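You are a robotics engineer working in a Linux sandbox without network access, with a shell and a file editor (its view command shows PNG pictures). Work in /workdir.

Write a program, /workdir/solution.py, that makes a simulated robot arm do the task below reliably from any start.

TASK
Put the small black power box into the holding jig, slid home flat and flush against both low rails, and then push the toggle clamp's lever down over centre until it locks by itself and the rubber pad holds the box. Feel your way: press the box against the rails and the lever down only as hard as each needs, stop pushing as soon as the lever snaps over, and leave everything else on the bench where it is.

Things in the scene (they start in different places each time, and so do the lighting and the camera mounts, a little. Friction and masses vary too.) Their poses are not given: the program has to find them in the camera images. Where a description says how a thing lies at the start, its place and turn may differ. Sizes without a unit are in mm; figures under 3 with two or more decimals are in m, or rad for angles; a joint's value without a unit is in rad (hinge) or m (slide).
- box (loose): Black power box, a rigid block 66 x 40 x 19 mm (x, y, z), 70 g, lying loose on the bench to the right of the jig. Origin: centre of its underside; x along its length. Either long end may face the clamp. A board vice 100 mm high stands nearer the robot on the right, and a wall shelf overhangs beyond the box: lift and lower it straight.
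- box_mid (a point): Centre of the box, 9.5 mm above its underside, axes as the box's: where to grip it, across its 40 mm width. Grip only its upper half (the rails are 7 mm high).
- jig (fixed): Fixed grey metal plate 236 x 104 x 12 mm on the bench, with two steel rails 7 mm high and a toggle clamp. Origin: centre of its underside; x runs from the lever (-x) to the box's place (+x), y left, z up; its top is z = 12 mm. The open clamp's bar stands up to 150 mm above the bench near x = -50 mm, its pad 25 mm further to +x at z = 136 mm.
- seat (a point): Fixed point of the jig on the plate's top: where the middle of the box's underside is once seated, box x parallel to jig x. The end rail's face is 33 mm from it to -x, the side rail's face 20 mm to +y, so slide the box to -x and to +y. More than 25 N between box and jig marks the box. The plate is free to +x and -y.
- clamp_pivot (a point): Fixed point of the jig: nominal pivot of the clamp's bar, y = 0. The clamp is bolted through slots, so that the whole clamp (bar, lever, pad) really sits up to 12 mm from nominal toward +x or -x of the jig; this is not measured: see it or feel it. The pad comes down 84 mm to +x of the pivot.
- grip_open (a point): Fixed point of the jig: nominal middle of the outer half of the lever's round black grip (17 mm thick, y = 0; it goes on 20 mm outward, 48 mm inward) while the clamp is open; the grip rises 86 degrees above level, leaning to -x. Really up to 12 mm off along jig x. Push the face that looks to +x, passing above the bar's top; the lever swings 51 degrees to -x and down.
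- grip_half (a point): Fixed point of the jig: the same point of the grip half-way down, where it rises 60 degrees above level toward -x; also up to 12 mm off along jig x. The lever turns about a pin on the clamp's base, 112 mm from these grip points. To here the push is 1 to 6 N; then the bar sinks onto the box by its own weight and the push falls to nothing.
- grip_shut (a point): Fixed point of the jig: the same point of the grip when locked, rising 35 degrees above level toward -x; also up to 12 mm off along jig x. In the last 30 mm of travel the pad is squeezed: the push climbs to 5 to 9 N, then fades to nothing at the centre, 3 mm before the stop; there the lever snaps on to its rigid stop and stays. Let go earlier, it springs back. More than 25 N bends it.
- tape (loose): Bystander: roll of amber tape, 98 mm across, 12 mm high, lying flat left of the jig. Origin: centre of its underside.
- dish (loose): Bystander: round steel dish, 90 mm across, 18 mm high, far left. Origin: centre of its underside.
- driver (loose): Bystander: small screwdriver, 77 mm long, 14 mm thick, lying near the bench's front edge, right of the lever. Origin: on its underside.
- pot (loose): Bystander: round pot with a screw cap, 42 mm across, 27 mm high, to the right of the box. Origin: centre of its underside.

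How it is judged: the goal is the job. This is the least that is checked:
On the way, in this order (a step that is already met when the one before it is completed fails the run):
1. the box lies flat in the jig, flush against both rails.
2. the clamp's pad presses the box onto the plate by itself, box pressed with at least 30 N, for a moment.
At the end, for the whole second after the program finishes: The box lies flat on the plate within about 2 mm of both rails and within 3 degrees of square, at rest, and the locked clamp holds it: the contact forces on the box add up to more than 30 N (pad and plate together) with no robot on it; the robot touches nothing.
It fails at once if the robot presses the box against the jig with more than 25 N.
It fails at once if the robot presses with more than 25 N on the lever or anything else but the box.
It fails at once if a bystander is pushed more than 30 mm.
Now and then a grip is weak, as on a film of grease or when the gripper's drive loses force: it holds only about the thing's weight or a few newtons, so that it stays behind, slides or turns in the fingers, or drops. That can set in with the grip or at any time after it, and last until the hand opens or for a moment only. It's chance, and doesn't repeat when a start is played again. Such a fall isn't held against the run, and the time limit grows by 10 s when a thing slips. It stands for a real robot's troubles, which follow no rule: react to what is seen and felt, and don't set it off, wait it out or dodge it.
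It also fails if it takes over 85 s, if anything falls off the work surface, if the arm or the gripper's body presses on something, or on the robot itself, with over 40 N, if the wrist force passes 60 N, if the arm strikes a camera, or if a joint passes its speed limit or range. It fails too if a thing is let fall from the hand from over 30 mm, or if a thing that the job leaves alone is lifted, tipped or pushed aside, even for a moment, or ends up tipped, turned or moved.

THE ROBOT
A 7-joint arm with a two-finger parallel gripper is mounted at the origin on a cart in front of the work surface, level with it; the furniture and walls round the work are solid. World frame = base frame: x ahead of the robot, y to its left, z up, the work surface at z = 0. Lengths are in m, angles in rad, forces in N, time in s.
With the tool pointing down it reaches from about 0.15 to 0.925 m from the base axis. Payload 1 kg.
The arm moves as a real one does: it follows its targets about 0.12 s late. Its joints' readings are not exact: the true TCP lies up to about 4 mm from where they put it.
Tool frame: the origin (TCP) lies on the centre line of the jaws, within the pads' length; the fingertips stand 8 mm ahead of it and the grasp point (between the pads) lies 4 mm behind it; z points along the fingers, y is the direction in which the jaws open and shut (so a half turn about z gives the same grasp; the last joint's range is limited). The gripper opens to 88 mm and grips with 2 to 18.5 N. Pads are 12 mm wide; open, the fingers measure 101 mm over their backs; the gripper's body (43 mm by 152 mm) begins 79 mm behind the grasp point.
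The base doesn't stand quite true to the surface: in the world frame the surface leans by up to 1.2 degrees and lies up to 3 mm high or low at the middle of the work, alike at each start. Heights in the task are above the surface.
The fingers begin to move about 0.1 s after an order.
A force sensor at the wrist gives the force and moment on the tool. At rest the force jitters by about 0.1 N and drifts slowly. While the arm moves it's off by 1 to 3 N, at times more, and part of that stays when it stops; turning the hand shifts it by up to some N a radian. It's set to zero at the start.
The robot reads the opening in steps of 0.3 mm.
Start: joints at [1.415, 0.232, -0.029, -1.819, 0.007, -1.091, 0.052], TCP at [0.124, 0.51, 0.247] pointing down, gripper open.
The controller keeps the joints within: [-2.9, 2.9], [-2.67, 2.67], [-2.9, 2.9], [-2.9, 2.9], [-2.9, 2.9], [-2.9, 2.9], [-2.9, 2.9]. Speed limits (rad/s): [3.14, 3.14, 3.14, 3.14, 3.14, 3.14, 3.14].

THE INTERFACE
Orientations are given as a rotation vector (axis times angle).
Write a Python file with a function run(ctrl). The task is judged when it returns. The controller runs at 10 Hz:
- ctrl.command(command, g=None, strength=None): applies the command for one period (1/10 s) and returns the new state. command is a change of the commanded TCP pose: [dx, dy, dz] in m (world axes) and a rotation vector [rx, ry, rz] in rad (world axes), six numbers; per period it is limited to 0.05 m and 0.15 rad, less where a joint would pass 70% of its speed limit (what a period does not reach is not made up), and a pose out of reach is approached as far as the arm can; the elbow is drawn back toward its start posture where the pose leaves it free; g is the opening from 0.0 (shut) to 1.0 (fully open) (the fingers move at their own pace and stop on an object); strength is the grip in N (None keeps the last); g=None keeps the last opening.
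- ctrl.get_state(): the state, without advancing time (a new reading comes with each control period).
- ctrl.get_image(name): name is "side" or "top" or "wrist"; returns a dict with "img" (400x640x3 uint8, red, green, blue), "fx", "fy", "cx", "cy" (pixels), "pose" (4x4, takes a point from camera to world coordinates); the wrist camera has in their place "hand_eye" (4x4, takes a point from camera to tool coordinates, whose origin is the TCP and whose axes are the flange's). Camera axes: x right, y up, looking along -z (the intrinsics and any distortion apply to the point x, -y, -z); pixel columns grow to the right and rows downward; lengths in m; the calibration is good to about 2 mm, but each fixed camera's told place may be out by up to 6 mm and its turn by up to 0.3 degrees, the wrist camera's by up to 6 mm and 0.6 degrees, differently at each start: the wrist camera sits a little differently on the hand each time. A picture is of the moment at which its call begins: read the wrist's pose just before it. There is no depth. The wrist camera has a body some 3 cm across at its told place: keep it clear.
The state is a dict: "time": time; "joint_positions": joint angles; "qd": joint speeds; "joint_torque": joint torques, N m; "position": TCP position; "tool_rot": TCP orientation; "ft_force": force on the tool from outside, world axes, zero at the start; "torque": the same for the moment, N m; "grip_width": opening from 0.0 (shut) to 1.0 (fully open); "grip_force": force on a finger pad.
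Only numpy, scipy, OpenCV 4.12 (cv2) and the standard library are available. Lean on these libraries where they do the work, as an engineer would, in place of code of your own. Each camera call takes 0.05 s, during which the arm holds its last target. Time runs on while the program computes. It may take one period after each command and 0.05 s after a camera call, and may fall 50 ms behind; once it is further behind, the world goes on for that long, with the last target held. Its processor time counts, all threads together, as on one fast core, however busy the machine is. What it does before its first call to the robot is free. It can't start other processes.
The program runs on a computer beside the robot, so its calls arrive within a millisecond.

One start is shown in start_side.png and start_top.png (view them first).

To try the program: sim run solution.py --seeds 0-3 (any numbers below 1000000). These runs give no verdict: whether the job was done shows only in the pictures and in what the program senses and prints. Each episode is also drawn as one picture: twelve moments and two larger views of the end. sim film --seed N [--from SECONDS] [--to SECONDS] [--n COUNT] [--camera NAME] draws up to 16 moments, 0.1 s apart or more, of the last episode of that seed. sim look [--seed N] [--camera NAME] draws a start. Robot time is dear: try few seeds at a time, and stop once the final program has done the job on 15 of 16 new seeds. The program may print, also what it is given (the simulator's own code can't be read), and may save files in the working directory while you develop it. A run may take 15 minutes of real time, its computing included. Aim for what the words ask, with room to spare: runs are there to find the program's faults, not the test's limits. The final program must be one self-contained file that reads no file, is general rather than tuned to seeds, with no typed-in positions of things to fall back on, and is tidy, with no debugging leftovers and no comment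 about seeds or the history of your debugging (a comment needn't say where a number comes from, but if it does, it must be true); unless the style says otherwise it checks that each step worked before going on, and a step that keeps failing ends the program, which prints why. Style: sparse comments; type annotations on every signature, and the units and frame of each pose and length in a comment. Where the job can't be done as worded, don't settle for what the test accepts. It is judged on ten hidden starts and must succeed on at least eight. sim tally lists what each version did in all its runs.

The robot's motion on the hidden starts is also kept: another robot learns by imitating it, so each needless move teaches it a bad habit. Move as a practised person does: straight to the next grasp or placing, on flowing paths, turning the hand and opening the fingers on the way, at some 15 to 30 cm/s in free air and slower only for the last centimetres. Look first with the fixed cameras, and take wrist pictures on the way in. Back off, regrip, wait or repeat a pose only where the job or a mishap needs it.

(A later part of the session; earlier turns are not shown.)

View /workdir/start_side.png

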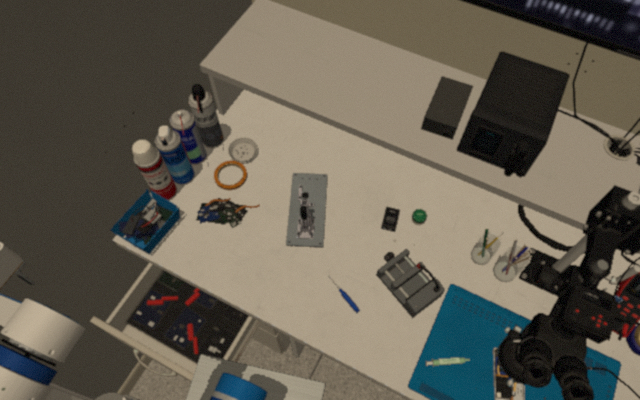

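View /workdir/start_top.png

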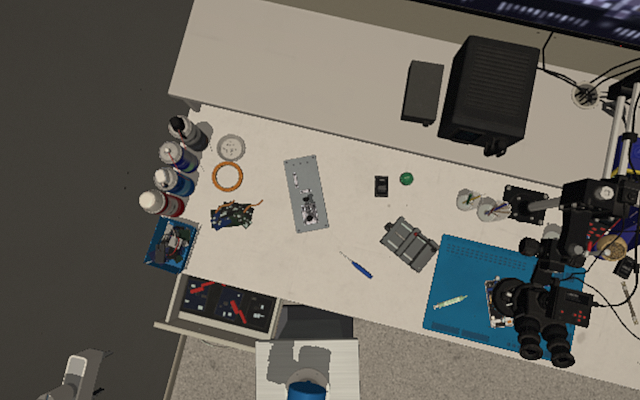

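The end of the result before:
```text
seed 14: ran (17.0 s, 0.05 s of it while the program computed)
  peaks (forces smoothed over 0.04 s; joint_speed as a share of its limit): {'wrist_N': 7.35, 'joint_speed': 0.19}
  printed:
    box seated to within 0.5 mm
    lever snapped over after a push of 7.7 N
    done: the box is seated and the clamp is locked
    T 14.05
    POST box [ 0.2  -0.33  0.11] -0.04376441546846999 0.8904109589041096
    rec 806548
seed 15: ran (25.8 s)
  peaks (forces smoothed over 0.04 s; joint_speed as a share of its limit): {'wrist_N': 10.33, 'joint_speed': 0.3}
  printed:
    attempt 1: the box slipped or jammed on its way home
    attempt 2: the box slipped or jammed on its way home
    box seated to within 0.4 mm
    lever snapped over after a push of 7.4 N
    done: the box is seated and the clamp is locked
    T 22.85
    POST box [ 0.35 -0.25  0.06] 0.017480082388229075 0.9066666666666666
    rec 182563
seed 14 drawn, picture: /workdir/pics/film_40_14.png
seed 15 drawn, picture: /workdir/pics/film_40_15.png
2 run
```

```bash
cd /workdir && wc -l solution.py && cat solution.py
```

```text
916 solution.py
"""Seat the power box in the jig and lock the toggle clamp on it.

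Lengths are in m, angles in rad, forces in N. A pose is a 4x4 matrix taking points from a
thing's own frame to the frame named beside it. "World" is the base frame as the joints read it.
"""
from dataclasses import dataclass, replace
from typing import Any, Callable, Iterator, Sequence

import cv2
import numpy as np
from scipy.optimize import least_squares, linprog
from scipy.spatial.transform import Rotation

Array = np.ndarray
Leg = tuple[Array, float, float]  # tool pose to go to, speed (m/s), rounding of its corner (m)
MM = 1e-3
DEG = np.pi / 180
PERIOD = 0.1  # s

# Box frame, m.
BOX = np.array([66, 40, 19]) * MM
BOX_SECTIONS = MM * np.array([  # its rounded outline: height, and how far in from the full size
    [0, 2.3], [0.7, 0.5], [2.5, -0.2], [16.5, -0.2], [18.3, 0.5], [19, 2.3]])
GRIP_HEIGHT = 10.5 * MM  # fingertips above the underside

# Jig frame, m.
PLATE = np.array([236, 104, 12]) * MM
SEAT = np.array([45, 0, 12]) * MM
RAILS = np.array([[3.5, 12, -17.5, 17.5], [23, 72, 20, 28.5]]) * MM  # x from, to, y from, to
RAIL_TOP = 19 * MM
MARKS = MM * np.array([  # the plate's holes, then the rails' screw heads
    [110, 43, 12], [110, -43, 12], [-110, 43, 12], [-110, -43, 12],
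    [98, 22, 12], [98, 0, 12], [98, -22, 12],
    [7.5, 12, 20], [7.5, -12, 20], [29, 24.3, 20], [65, 24.3, 20]])
SMALL_HOLES = (4, 5, 6)  # among the marks
SET_DOWN = SEAT + np.array([5, -4, 0]) * MM
LOW_CARRY, HIGH_CARRY = 27 * MM, 85 * MM  # the box's underside; at the second the camera is over the shelf

# Clamp at the middle of its range: jig frame, m; the lever's angle is its rise above -x, rad.
LEVER_PIN = np.array([-83, 0, 48]) * MM
LEVER_ARM, GRIP_RADIUS = 112 * MM, 8.5 * MM
LEVER_OPEN, LEVER_SHUT = 86 * DEG, 35 * DEG
OPEN_PAD = np.array([-33.5, 0, 136]) * MM
PAD_RADIUS, PAD_THICKNESS = 9.5 * MM, 12 * MM
SHELF_HEIGHT = 0.2  # above the bench, m

# Tool frame, m.
STROKE = 88 * MM
TIP_AHEAD, TIP_HALF_WIDTH = 8 * MM, 5.5 * MM
PAD_CORNERS = np.array([[4.7, 44.6, 6], [4.7, -43.8, 6]]) * MM  # of the open fingers, as the camera sees them
BODY_HALF, BODY_SPAN = np.array([21.5, 76]) * MM, (-83 * MM, -150 * MM)
CAMERA_RADIUS = 18 * MM
READY_GAP = 56 * MM
LONGEST_EXPOSURE = 0.03  # s
LOOK_AHEAD = 15 * DEG  # lean that brings the whole jig into the wrist camera's view

FAST, SIGHTING, CARRY, SLOW = 0.29, 0.25, 0.2, 0.06  # m/s
ACCELERATION = 0.7  # m/s^2
TURN_RADIUS = 0.2  # m of path that one rad of turn counts for
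STIFFNESS = np.array([1500, 800, 4500])  # of the arm along the jig's axes, N/m
GRIP_FORCE, TOUCH_FORCE, FORCE_LIMIT = 16.0, 1.5, 14.0  # N
ATTEMPTS = 5


class Failure(Exception):
    """The job cannot go on."""


class Unseen(Failure):
    """The pictures do not show what was sought."""


class Mishap(Exception):
    """The box has to be gripped again; it should lie near `self.near` (pose, jig frame)."""

    def __init__(self, why: str, near: Array) -> None:
        super().__init__(why)
        self.near = near


# ---------------------------------------------------------------- geometry

def frame(at: Sequence[float] = (0, 0, 0), turn: Sequence[float] = (0, 0, 0)) -> Array:
    """Pose from a position (m) and a rotation vector (rad)."""
    pose = np.eye(4)
    pose[:3, :3] = cv2.Rodrigues(np.array(turn, float))[0]
    pose[:3, 3] = at
    return pose


def nudged(pose: Array, change: Array) -> Array:
    """The pose shifted (m) and turned (rad) along its own axes."""
    return pose @ frame(change[:3], change[3:6])


def change_between(start: Array, end: Array) -> Array:
    """The shift (m) and turn (rad) that nudge one pose to another."""
    step = inv(start) @ end
    return np.r_[step[:3, 3], Rotation.from_matrix(step[:3, :3]).as_rotvec()]


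def spread(millimetres: Sequence[float], degrees: Sequence[float]) -> Array:
    """How far a pose may be out, along (m) and about (rad) its axes."""
    return np.r_[np.multiply(millimetres, MM), np.multiply(degrees, DEG)]


def apply(pose: Array, points: Array) -> Array:
    return np.asarray(points) @ pose[:3, :3].T + pose[:3, 3]


def inv(pose: Array) -> Array:
    return np.linalg.inv(pose)


def heading(pose: Array) -> float:
    return float(np.arctan2(pose[1, 0], pose[0, 0]))


def hand_down(at: Sequence[float], yaw: float = 0.0, lean: float = 0.0) -> Array:
    """Tool pose with the TCP at `at` (m), pointing down, the wrist leaning to -x by `lean` (rad)."""
    return frame(at, (0, 0, yaw)) @ frame(turn=(0, -lean, 0)) @ frame(turn=(np.pi, 0, 0))


def raised(pose: Array, height: float) -> Array:
    """The pose moved up by `height` (m) along the z of the frame it is given in."""
    return frame((0, 0, height)) @ pose


def corners(xs: Sequence[float], ys: Sequence[float], zs: Sequence[float]) -> Array:
    return np.array([[x, y, z] for x in xs for y in ys for z in zs])


BOX_HULL = np.concatenate([corners(*zip(inset - BOX[:2] / 2, BOX[:2] / 2 - inset), [z]) for z, inset in BOX_SECTIONS])


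def ground_height(points: Array) -> Array:
    """Height (m) of the bench, plate or rail under each point (jig frame)."""
    x, y, _ = points.T
    ground = np.where((abs(x) < PLATE[0] / 2) & (abs(y) < PLATE[1] / 2), PLATE[2], 0.0)
    for x0, x1, y0, y1 in RAILS:
        ground[(x > x0) & (x < x1) & (y > y0) & (y < y1)] = RAIL_TOP
    return ground


def resting_pose(x: float, y: float, yaw: float) -> Array:
    """Pose in which the box comes to rest over (x, y) on the bench, plate and rails (jig frame)."""
    level = frame((x, y, 0), (0, 0, yaw))
    reach = BOX[:2] / 2 - 1.5 * MM
    sole = corners(np.linspace(-1, 1, 17) * reach[0], np.linspace(-1, 1, 13) * reach[1], [0])
    ground = ground_height(apply(level, sole))
    if np.ptp(ground) == 0:
        return raised(level, ground[0])
    plane = np.c_[np.ones(len(sole)), sole[:, :2]]
    z, slope_x, slope_y = linprog([1, 0, 0], A_ub=-plane, b_ub=-ground, bounds=(None, None)).x
    return level @ frame((0, 0, z), np.arctan([slope_y, -slope_x, 0]))


def resting_poses(near: Array, reach: float) -> Iterator[Array]:
    """The ways the box could rest within `reach` (m) of a pose (jig frame): by an edge, flat or propped up."""
    for offset in np.array([(0, 0), (0, -1), (0, 1), (1, 0), (-1, 0), (-1, 1)]) * reach:
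        yield resting_pose(*(near[:2, 3] + offset), heading(near))


def rests_alike(first: Array, second: Array) -> bool:
    """Whether two box poses (jig frame) have about the same tilt and height."""
    return bool(np.all(abs(first[2] - second[2]) < (0.09, 0.15, 0.1, 3 * MM)))


def lever_axis(angle: float) -> Array:
    """Direction from the pin to the grip, jig frame."""
    return np.array([-np.cos(angle), 0, np.sin(angle)])


def lever_face(angle: float) -> Array:
    """Outward normal of the pushed face, jig frame."""
    return np.array([np.sin(angle), 0, np.cos(angle)])


# ---------------------------------------------------------------- vision

@dataclass
class View:
    """One picture, by a camera fixed to a carrier: the tool, or the world itself."""
    colour: Array  # log brightness
    grey: Array  # log brightness
    clear: Array  # 1 where no finger is in the way
    lens: Array  # 3x3, camera frame to homogeneous pixels
    mount: Array  # the camera's pose, carrier frame
    carrier: Array  # world
    motion: Array  # of the carrier, along and about its own axes, m/s and rad/s
    lag: float = 0.0  # by which motion blur makes the picture older than the carrier's pose, s

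    def matrix(self, pose: Array) -> Array:
        """3x4 projection for points in the frame whose world pose is given."""
        return self.lens @ (inv(nudged(self.carrier, -self.lag * self.motion) @ self.mount) @ pose)[:3]

    def carried_matrix(self) -> Array:
        """3x4 projection for points in the carrier's frame."""
        return self.lens @ inv(self.mount)[:3]


def make_view(picture: dict, mount: Array, carrier: Array, motion: Array) -> View:
    """The poses and the motion are as in View."""
    levels = np.log(np.arange(256, dtype=np.float32) + 8)
    image = np.ascontiguousarray(picture["img"])
    grey = cv2.LUT(cv2.GaussianBlur(cv2.cvtColor(image, cv2.COLOR_RGB2GRAY), (0, 0), 0.6), levels)
    lens = np.array([[picture["fx"], 0, -picture["cx"]], [0, -picture["fy"], -picture["cy"]], [0, 0, -1]])
    return View(cv2.LUT(image, levels), grey, np.ones_like(grey), lens, mount, carrier, motion)


def mask_fingers(view: View, gap: float) -> None:
    """Mark what the fingers hide in a wrist picture, `gap` (m) apart."""
    finger = MM * np.r_[corners((-7, 9), (-2, 9), [10]), corners((-13, 15), (-2, 25), [-70])]
    carriage = MM * corners((-15, 17), (0, 55), (-55, -80))
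    for part in (finger, carriage):
        for side in (1, -1):
            pixels = project(view.carried_matrix(), (part + [0, gap / 2, 0]) * [1, side, 1])
            cv2.fillConvexPoly(view.clear, cv2.convexHull(pixels.astype(np.int32)), 0)


def project(matrix: Array, points: Array) -> Array:
    seen = points @ matrix[:, :3].T + matrix[:, 3]
    return seen[..., :2] / seen[..., 2:]


def sample(image: Array, pixels: Array) -> Array:
    """Image values at an (n, m, 2) array of pixels; 0 outside the picture."""
    return cv2.remap(image, pixels.astype(np.float32), None, cv2.INTER_LINEAR)


def plan_grid(view: View, plane: Array, half: Sequence[float], cell: float) -> tuple[Array, tuple[int, int]]:
    """Homography to pixels from a grid of `cell` (m) centred on a plane (world pose), and its size."""
    nx, ny = (int(round(h / cell)) for h in half)
    to_plane = np.array([[cell, 0, -nx * cell], [0, cell, -ny * cell], [0, 0, 0], [0, 0, 1]])
    return view.matrix(plane) @ to_plane, (2 * nx + 1, 2 * ny + 1)


def warp(image: Array, grid: tuple[Array, tuple[int, int]]) -> Array:
    return cv2.warpPerspective(image, *grid, flags=cv2.INTER_LINEAR | cv2.WARP_INVERSE_MAP)


def rectangle_score(plan: Array, size: Array, dark: bool) -> Array:
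    """How well all four sides of a rectangle (size in cells) show around each cell."""
    score = np.ones(plan.shape[:2], np.float32)
    cap = 0.8 if dark else 0.15
    for axis in (0, 1):
        slope = np.clip(cv2.Sobel(plan, cv2.CV_32F, 1 - axis, axis, scale=0.25), -cap, cap) / cap
        run = int(0.85 * size[1 - axis]) | 1
        slope = cv2.blur(slope, (run, 1) if axis else (1, run))
        for side in (1, -1):
            edge = np.maximum(side * slope, 0) if dark else np.sqrt(cv2.transform(slope ** 2, np.ones((1, 3)) / 3))
            score *= np.roll(edge, -side * int(round(size[axis] / 2)), axis=1 - axis)
    return score ** 0.25


def find_rectangle(view: View, plane: Array, reach: float, size: Array, dark: bool,
                   yaws: Array, cell: float) -> tuple[Array, float]:
    """World pose and score of the best rectangle (size in m) within `reach` (m) of a plane's origin."""
    best, best_score = plane, 0.0
    margin = np.ceil(size / 2 / cell).astype(int) + 2
    for yaw in yaws:
        turned = plane @ frame(turn=(0, 0, yaw))
        plan = warp(view.grey if dark else view.colour, plan_grid(view, turned, reach + margin * cell, cell))
        scores = rectangle_score(plan, size / cell, dark)[margin[1]:-margin[1], margin[0]:-margin[0]]
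        _, score, _, peak = cv2.minMaxLoc(scores)
        if score > best_score:
            shift = (np.array(peak) - np.array(scores.shape[::-1]) // 2) * cell
            best, best_score = turned @ frame((*shift, 0)), score
    return best, best_score


def find_jig(view: View) -> tuple[Array, float]:
    """World pose and score of the jig, sought where the camera looks at the bench."""
    origin, axis = view.mount[:3, 3], view.mount[:3, 2]
    plane = frame(origin - axis * (origin[2] - PLATE[2]) / axis[2])
    top, _ = find_rectangle(view, plane, 0.25, PLATE[:2], False, np.arange(-44, 45, 4) * DEG, 4 * MM)
    top, score = find_rectangle(view, top, 0.01, PLATE[:2], False, np.arange(-3, 4) * DEG, 2 * MM)
    return raised(top, -PLATE[2]), score


def find_box(view: View, plane: Array, reach: float, turn: float, cell: float) -> tuple[Array, float]:
    """World pose and score of the box's dark outline, within `turn` (rad) of a plane's heading."""
    size = BOX[:2] + [1 * MM, 2 * MM]
    rough, _ = find_rectangle(view, plane, reach, size, True, np.arange(-turn, turn + 1e-6, 7.5 * DEG), cell)
    return find_rectangle(view, rough, 2 * cell, size, True, np.arange(-4, 5, 2) * DEG, cell / 2)


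def find_shelf(view: View, jig: Array) -> Array:
    """World pose of the shelf's front edge, a thin dark band: y along it, x into the shelf."""
    cell, half = 2 * MM, (0.14, 0.18)
    best, best_score = None, 0.15
    for yaw in np.arange(-30, 31) * DEG:
        plane = frame((jig[0, 3] + half[0], jig[1, 3] - 0.08, SHELF_HEIGHT), (0, 0, yaw))
        plan = warp(view.grey, plan_grid(view, plane, half, cell))[::4]
        band = np.median(np.minimum(plan[:, :-8], plan[:, 8:]) - plan[:, 4:-4], axis=0)
        if band.max() > best_score:
            best, best_score = plane @ frame(((band.argmax() + 5.5) * cell - half[0], 0, 0)), band.max()
    if best is None:
        raise Unseen("the shelf's edge is not to be seen")
    return best


def find_marks(view: View, jig: Array, reach: float) -> tuple[Array, Array]:
    """Indices and pixels of the jig's dark round marks, sought within `reach` (m) as a pattern."""
    cell, ring = 0.6 * MM, 9
    grid = plan_grid(view, raised(jig, PLATE[2]), PLATE[:2] / 2 + reach + 6 * MM, cell)
    plan = cv2.GaussianBlur(warp(view.grey, grid), (0, 0), 1.3)
    expected, earlier = (cv2.perspectiveTransform(project(seen.matrix(jig), MARKS)[None], inv(grid[0]))[0]
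                         for seen in (view, replace(view, lag=view.lag + LONGEST_EXPOSURE / 2)))
    smear = np.clip(np.round(np.median(earlier - expected, axis=0)), -ring, ring).astype(int)
    expected = np.round(expected).astype(int)
    spots = np.zeros_like(plan)
    for stretch in (0 * smear, smear):  # a mark is darker than all of a rim round it, or round its blurred streak
        inside = cv2.line(np.zeros((4 * ring + 3,) * 2, np.uint8), 2 * ring + 1 - stretch, 2 * ring + 1 + stretch,
                          1, 2 * ring)
        rim = inside - cv2.erode(inside, cv2.getStructuringElement(cv2.MORPH_CROSS, (3, 3)))
        spots = np.maximum(spots, (cv2.erode(plan, rim) - plan) * (cv2.erode(warp(view.clear, grid), rim) > 0.99))

    def window(image: Array, centre: Array, half: int) -> Array:
        return cv2.getRectSubPix(image, (2 * half + 1,) * 2, (float(centre[0]), float(centre[1])))

    span = int(reach / cell)
    loose = cv2.blur(cv2.dilate(np.minimum(spots, 0.4), np.ones((5, 5))), (5, 5))
    shift = np.array(cv2.minMaxLoc(sum(window(loose, e, span) for e in expected))[3]) - span
    found, cells = [], []
    for index, centre in enumerate(expected + shift):
        _, depth, _, peak = cv2.minMaxLoc(window(spots, centre, 4))
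        if depth > 0.08:
            centre = centre + peak - 4
< truncated lines 331-637 >
...f_jig = frame(jig[:3, 3] + [0, -0.24, 0.8 * BOX[2]], (0, 0, heading(jig)))
            box, box_score = find_box(view, right_of_jig, 0.18, 82.5 * DEG, 3 * MM)
            if jig_score > 0.5 and box_score > 0.35:
                scene, box = Scene(jig, find_shelf(view, jig), self.first_view.mount), inv(jig) @ box
                return scene, resting_pose(*box[:2, 3], heading(box))
        raise Unseen("the fixed cameras do not show the jig and the box")

    def look(self) -> View:
        arm = self.arm
        arm.state = self.ctrl.get_state()
        view = make_view(self.ctrl.get_image("wrist"), self.scene.mount, arm.pose, arm.motion)
        mask_fingers(view, arm.gap)
        return self.scene.calibrated([view])[0]

    def tool(self) -> Array:
        """The tool's measured pose, jig frame."""
        return inv(self.scene.jig) @ self.arm.pose

    def held_box(self) -> Array:
        """The gripped box's pose, jig frame."""
        return self.tool() @ inv(self.grasp)

    def force(self) -> Array:
        """The force on the tool along the jig's axes, N."""
        return self.arm.force @ self.scene.jig[:3, :3]

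    def holding(self) -> bool:
        return abs(self.arm.gap - BOX[1]) < 3 * MM

    def travel(self, legs: list[Leg], end_speed: float = 0.0) -> Iterator[int]:
        """Move through free air (jig frame), easing onto new fits of the jig; yields the periods left."""
        jig, calm = self.scene.jig, self.arm.force
        poses = plan_path(inv(jig) @ self.arm.target, self.arm.speed, legs, end_speed)
        for i, pose in enumerate(poses):
            jig = nudged(jig, 0.5 * change_between(jig, self.scene.jig))
            self.arm.step(jig @ pose)
            if np.linalg.norm(self.arm.force - calm) > FORCE_LIMIT:
                self.arm.step(jig @ poses[max(i - 3, 0)])
                raise Failure("the hand met something on its way")
            yield len(poses) - 1 - i

    def move(self, legs: list[Leg], end_speed: float = 0.0) -> None:
        for _ in self.travel(legs, end_speed):
            pass

    def carry_legs(self, grasp: Array, height: float) -> list[Leg]:
        """From the box's place up to `height` (m), round the open clamp, to just over the plate (jig frame)."""
        goal = frame(SET_DOWN) @ grasp
        over_goal = raised(goal, height - SET_DOWN[2])
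        lifted = raised(self.box @ grasp, height - self.box[2, 3])
        corner = over_goal.copy()
        corner[0, 3] -= max(self.scene.clamp_gap(over_goal[None]) - 14 * MM, 0)
        corner[1, 3] = -(BODY_HALF[1] + PAD_RADIUS + 16 * MM)
        to_corner, to_goal = (pose[:2, 3] - lifted[:2, 3] for pose in (corner, over_goal))
        cuts_corner = to_corner[0] > 0 and to_corner[0] * to_goal[1] > to_corner[1] * to_goal[0]
        detour = [(corner, CARRY, 0.03)] if cuts_corner and lifted[1, 3] < -BODY_HALF[1] else []
        return [(lifted, CARRY, 0.4 * height), *detour, (over_goal, CARRY, 0.35 * height),
                (raised(goal, 6 * MM), CARRY, 0), (raised(goal, 2.5 * MM), SLOW, 0)]

    def choose_grasp(self) -> float:
        """Lean and lift the hand as little as clears the shelf and the clamp; returns the room lacking (m)."""
        def lack(tools: Array) -> float:
            return max(12 * MM - self.scene.shelf_gap(tools), 2 * (8 * MM - self.scene.clamp_gap(tools)), 0)

        least = np.inf
        for height, penalty in ((LOW_CARRY, 0), (HIGH_CARRY, 2 * MM)):
            for lean in np.arange(0, 20, 1.5) * DEG:
                grasp = grasp_pose(self.box, lean)
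                ends = np.array([raised(box @ grasp, up) for box in (self.box, frame(SEAT)) for up in (0, 0.03)])
                cost = lack(ends) + penalty
                if cost < least:
                    cost = max(cost, lack(plan_path(ends[0], 0, self.carry_legs(grasp, height), 0)) + penalty)
                if cost < least:
                    self.grasp, self.carry_height, least = grasp, height, cost
        return least

    def locate_box(self, near: Array, reach: float, turn: float) -> None:
        """Find the resting box with the wrist camera, within `reach` (m) and `turn` (rad) of a pose (jig frame)."""
        view, jig = self.look(), self.scene.jig
        height = resting_pose(*near[:2, 3], heading(near))[2, 3] + 0.7 * BOX[2]
        plane = jig @ frame((*near[:2, 3], height), (0, 0, heading(near)))
        rough = inv(jig) @ find_box(view, plane, reach, turn, 3 * MM)[0]
        fits, tried = [], []
        for guess in resting_poses(rough, 7 * MM):
            if any(rests_alike(guess, other) for other in tried):
                continue
            tried.append(guess)
            flat = guess[2, 2] > np.cos(DEG)
            doubt = spread((10, 10, 0.3), (0.1, 0.1, 10)) if flat else spread((10, 10, 0.7), (2, 2, 10))
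            box, share = fit_box(view, view.matrix(jig), guess, doubt)
            supported = any(rests_alike(box, other) for other in resting_poses(box, 3 * MM))
            fits.append((share - 0.12 * (not flat) - 0.2 * (not supported), box))
        score, box = max(fits, key=lambda fit: fit[0])
        if score < 0.5:
            raise Unseen("the wrist camera does not find the box")
        self.box = box

    def reach_in(self, speed: float) -> None:
        """Swing in, pass over the jig at `speed` (m/s) and sink toward the box, measuring on the way."""
        arm, scene = self.arm, self.scene
        self.choose_grasp()
        grip = self.box @ self.grasp
        x, y, z = grip[:3, 3]
        yaw = 0.7 * heading(grip) + 0.3 * heading(self.tool())
        legs = [(hand_down((np.clip(x, -0.08, -0.03), 0.04, 0.245), yaw, LOOK_AHEAD), FAST, 0.22),
                (raised(grip, max(0.15, 0.24 + 0.35 * y) - z), speed, 0.07),
                (raised(grip, 0.06), speed, 0)]
        views, last = [], np.full(3, np.inf)
        for left in self.travel(legs, end_speed=min(speed, 0.12)):
            at = self.tool()[:3, 3]
            if left == 3 or (left > 4 and at[1] < 0.17 and np.linalg.norm(at - last) > 0.055):
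                views.append(self.look())
                scene.note_marks(views[-1], 22 * MM)
                last = at
            elif left == 2:
                scene.pad_pixels = find_pad_corners([self.first_view, *views])
                scene.adjust()
                arm.opening = READY_GAP
            elif left == 1:
                scene.clamp_shift = find_clamp_shift(scene.calibrated(views), scene.jig)
        self.locate_box(self.box, 15 * MM, 7.5 * DEG)

    def look_again(self, near: Array) -> None:
        """Let go, rise over where the box should lie (jig frame) and find it."""
        calm = self.force()
        while self.holding() and self.held_box()[2, 3] > 20 * MM and (self.force() - calm)[2] < 3:
            self.arm.step(raised(self.arm.target, -3 * MM))
        self.release()
        here = inv(self.scene.jig) @ self.arm.target
        above = frame((*near[:2, 3], max(0.07, self.carry_height)), (0, 0, heading(near))) @ self.grasp
        self.move([(raised(here, max(0.06 - here[2, 3], 0.01)), CARRY, 0.03), (above, CARRY, 0)])
        self.locate_box(near, 50 * MM, 45 * DEG)

    def pick(self) -> None:
        arm = self.arm
        if self.choose_grasp() > 10 * MM:
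            raise Failure("no grasp keeps the hand clear of both the shelf and the clamp")
        arm.opening = READY_GAP
        self.move([(self.box @ raised(self.grasp, 0.035), CARRY, 0.015),
                   (self.box @ raised(self.grasp, 0.012), CARRY, 0), (self.box @ self.grasp, SLOW, 0)])
        arm.opening = 0.0
        arm.wait_for(lambda: arm.gap < BOX[1] + 1.5 * MM or arm.state["grip_force"] > 0.8 * GRIP_FORCE, 10)
        if not self.holding():
            raise Mishap("the fingers did not close on the box", self.box)

    def release(self) -> None:
        self.arm.opening = READY_GAP
        if self.holding():
            self.arm.wait_for(lambda: self.arm.gap > BOX[1] + 6 * MM, 15)

    def carry(self) -> None:
        """Carry the box to the jig, checking that it stays in the fingers and sighting the jig from close by."""
        last_held, grasp = self.box, self.grasp
        for left in self.travel(self.carry_legs(grasp, self.carry_height), end_speed=0.015):
            if not self.holding():
                raise Mishap("the box slipped out of the fingers", last_held)
            if self.arm.state["grip_force"] > 0.05:
                last_held = self.held_box()
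            if left in (4, 7):
                view = self.look()
                doubt = spread((5, 0.5, 3), (0.3, 5, 0.5))
                slip, share = fit_box(view, view.carried_matrix() @ inv(grasp), np.eye(4), doubt)
                if share < 0.45 or abs(slip[2, 0]) > np.sin(8 * DEG) or slip[0, 3] < -4 * MM:
                    raise Mishap("the box does not sit in the fingers as gripped", last_held)
                self.grasp = frame(slip[:3, 3] * [-1, 0, -1]) @ grasp
                self.scene.note_marks(view, 10 * MM)
                self.scene.adjust()

    def seat(self) -> None:
        """Feel for the plate, slide to the end rail and along it to the side rail, then let go."""
        arm, calm = self.arm, self.force()
        inward = np.array([-1, 1, -1])  # along the jig's axes: toward end rail, side rail and plate
        overrun = np.array([3, 3, 2.5]) * MM  # a weak grip slides instead of pressing: go no further past the seat
        keep = np.zeros(3)  # N, on the faces already touched
        felt, to_go = np.zeros(3), inward * (SEAT - self.held_box()[:3, 3])
        for axis, push in ((2, 5.0), (0, 4.0), (1, 4.5)):  # N aimed at; a stage ends as soon as it is home
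            for tick in range(25):
                wanted = keep.copy()
                wanted[axis] = push + 0.3 * max(tick - 12, 0)
                advance = 0.35 * (wanted - felt) / STIFFNESS * (wanted > 0)
                advance = np.clip(advance, -MM, np.array([1.2, 1.5, 0.5]) * MM * (to_go > -overrun))
                arm.step(frame(self.scene.jig[:3, :3] @ (inward * advance)) @ arm.target)
                if axis == 2 and to_go[2] > 3 * MM:
                    calm = (calm + self.force()) / 2
                before = to_go[axis]
                felt, to_go = -inward * (self.force() - calm), inward * (SEAT - self.held_box()[:3, 3])
                if not self.holding() or np.linalg.norm(felt) > FORCE_LIMIT:
                    raise Mishap("the box slipped or jammed on its way home", self.held_box())
                friction = 0.4 * (np.maximum(felt, 0).sum() - max(felt[axis], 0))
                stopped = axis == 2 or (before - to_go[axis] < 0.15 * MM and to_go[axis] < 2.8 * MM)
                if (stopped and felt[axis] > TOUCH_FORCE + friction) or to_go[axis] < -overrun[axis]:
                    break
            keep[axis] = TOUCH_FORCE
        arm.opening = READY_GAP
        arm.step(frame(0.6 * (arm.pose - arm.target)[:3, 3]) @ arm.target)  # ease off as the fingers open
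        self.release()

    def check_seated(self) -> None:
        """Start to rise from the box, and see that it lies home."""
        self.move([(raised(self.tool(), 0.035), CARRY, 0)], end_speed=0.15)
        view = self.look()
        doubt = spread((5, 5, 0.2), (0.2, 0.2, 5))
        box, share = fit_box(view, view.matrix(self.scene.jig_in(view)), frame(SEAT), doubt)
        if share < 0.55 or seat_error(box) > 1.5 * MM:
            raise Mishap("the box does not lie flush against the rails", frame(SEAT))
        print(f"box seated to within {seat_error(box) / MM:.1f} mm")

    def load_jig(self) -> None:
        try:
            self.reach_in(SIGHTING)
        except Unseen as why:
            print(f"{why}: passing over the jig again, slowly")
            self.scene.sightings.clear()
            self.arm.opening = STROKE
            here = self.tool()
            self.move([(raised(here, 0.25 - here[2, 3]), FAST, 0.03), (hand_down((-0.06, 0.12, 0.25)), FAST, 0)])
            self.reach_in(SLOW)
        for attempt in range(1, ATTEMPTS + 1):
            try:
                self.pick()
                self.carry()
                self.seat()
                self.check_seated()
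                return
            except Mishap as mishap:
                print(f"attempt {attempt}: {mishap}")
                if attempt < ATTEMPTS:
                    self.look_again(mishap.near)
        raise Failure("the box could not be seated")

    def push_pose(self, angle: float) -> Array:
        """Tool pose (jig frame) in which the shut fingertips touch the lever standing at `angle`."""
        contact = LEVER_PIN + LEVER_ARM * lever_axis(angle) + GRIP_RADIUS * lever_face(angle)
        return hand_down(contact + [self.scene.clamp_shift + TIP_HALF_WIDTH, 0, TIP_AHEAD])

    def push_lever(self, angle: float) -> bool:
        """Follow the lever's arc from `angle` (rad); stops and returns True once the push peaks and fades."""
        calm, peak, last = self.force(), 0.0, 0.0
        while angle > LEVER_SHUT - 4 * DEG:
            angle -= np.interp(angle / DEG, (40, 45, 56, 84, 90), (0.6, 1.1, 3.2, 3.2, 2.2)) * DEG
            self.arm.step(self.scene.jig @ self.push_pose(angle))
            force = self.force() - calm
            push = force @ lever_face(angle)
            reached = angle + (self.tool() - self.push_pose(angle))[:3, 3] @ lever_face(angle) / LEVER_ARM
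            if np.linalg.norm(force) > FORCE_LIMIT:
                break
            if reached < 50 * DEG:
                peak = max(peak, push)
            faded = push < 0.4 * peak and (push < 0.6 or push > last - 0.3)
            if peak > 2.5 and faded and reached < LEVER_SHUT + 7 * DEG:
                print(f"lever snapped over after a push of {peak:.1f} N")
                return True
            last = push
        return False

    def close_clamp(self) -> None:
        angle = LEVER_OPEN + 4 * DEG
        start, here = self.push_pose(angle), inv(self.scene.jig) @ self.arm.target
        self.arm.opening = 0.0
        self.move([(raised(here, start[2, 3] + 8 * MM - here[2, 3]), FAST, 0.05), (start, FAST, 0)], end_speed=0.045)
        for attempt in range(1, ATTEMPTS + 1):
            snapped = self.push_lever(angle)
            # An unlocked lever springs back and follows the fingers as they leave.
            angle = LEVER_SHUT + 23 * DEG
            legs = [(self.push_pose(LEVER_SHUT + 11 * DEG), SLOW, 0.005), (self.push_pose(angle), CARRY, 0)]
            pushes = [self.force() @ lever_face(LEVER_SHUT) for _ in self.travel(legs)]
            if snapped and max(pushes[1:]) - pushes[-1] < 2.5:
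                return
            print(f"push {attempt}: the lever did not lock")
        raise Failure("the clamp does not lock")


def run(ctrl: Any) -> None:
    cv2.setNumThreads(1)
    try:
        job = Job(ctrl)
        job.load_jig()
        job.close_clamp()
        print("done: the box is seated and the clamp is locked")
    except Failure as why:
        print(f"stopped: {why}")
```

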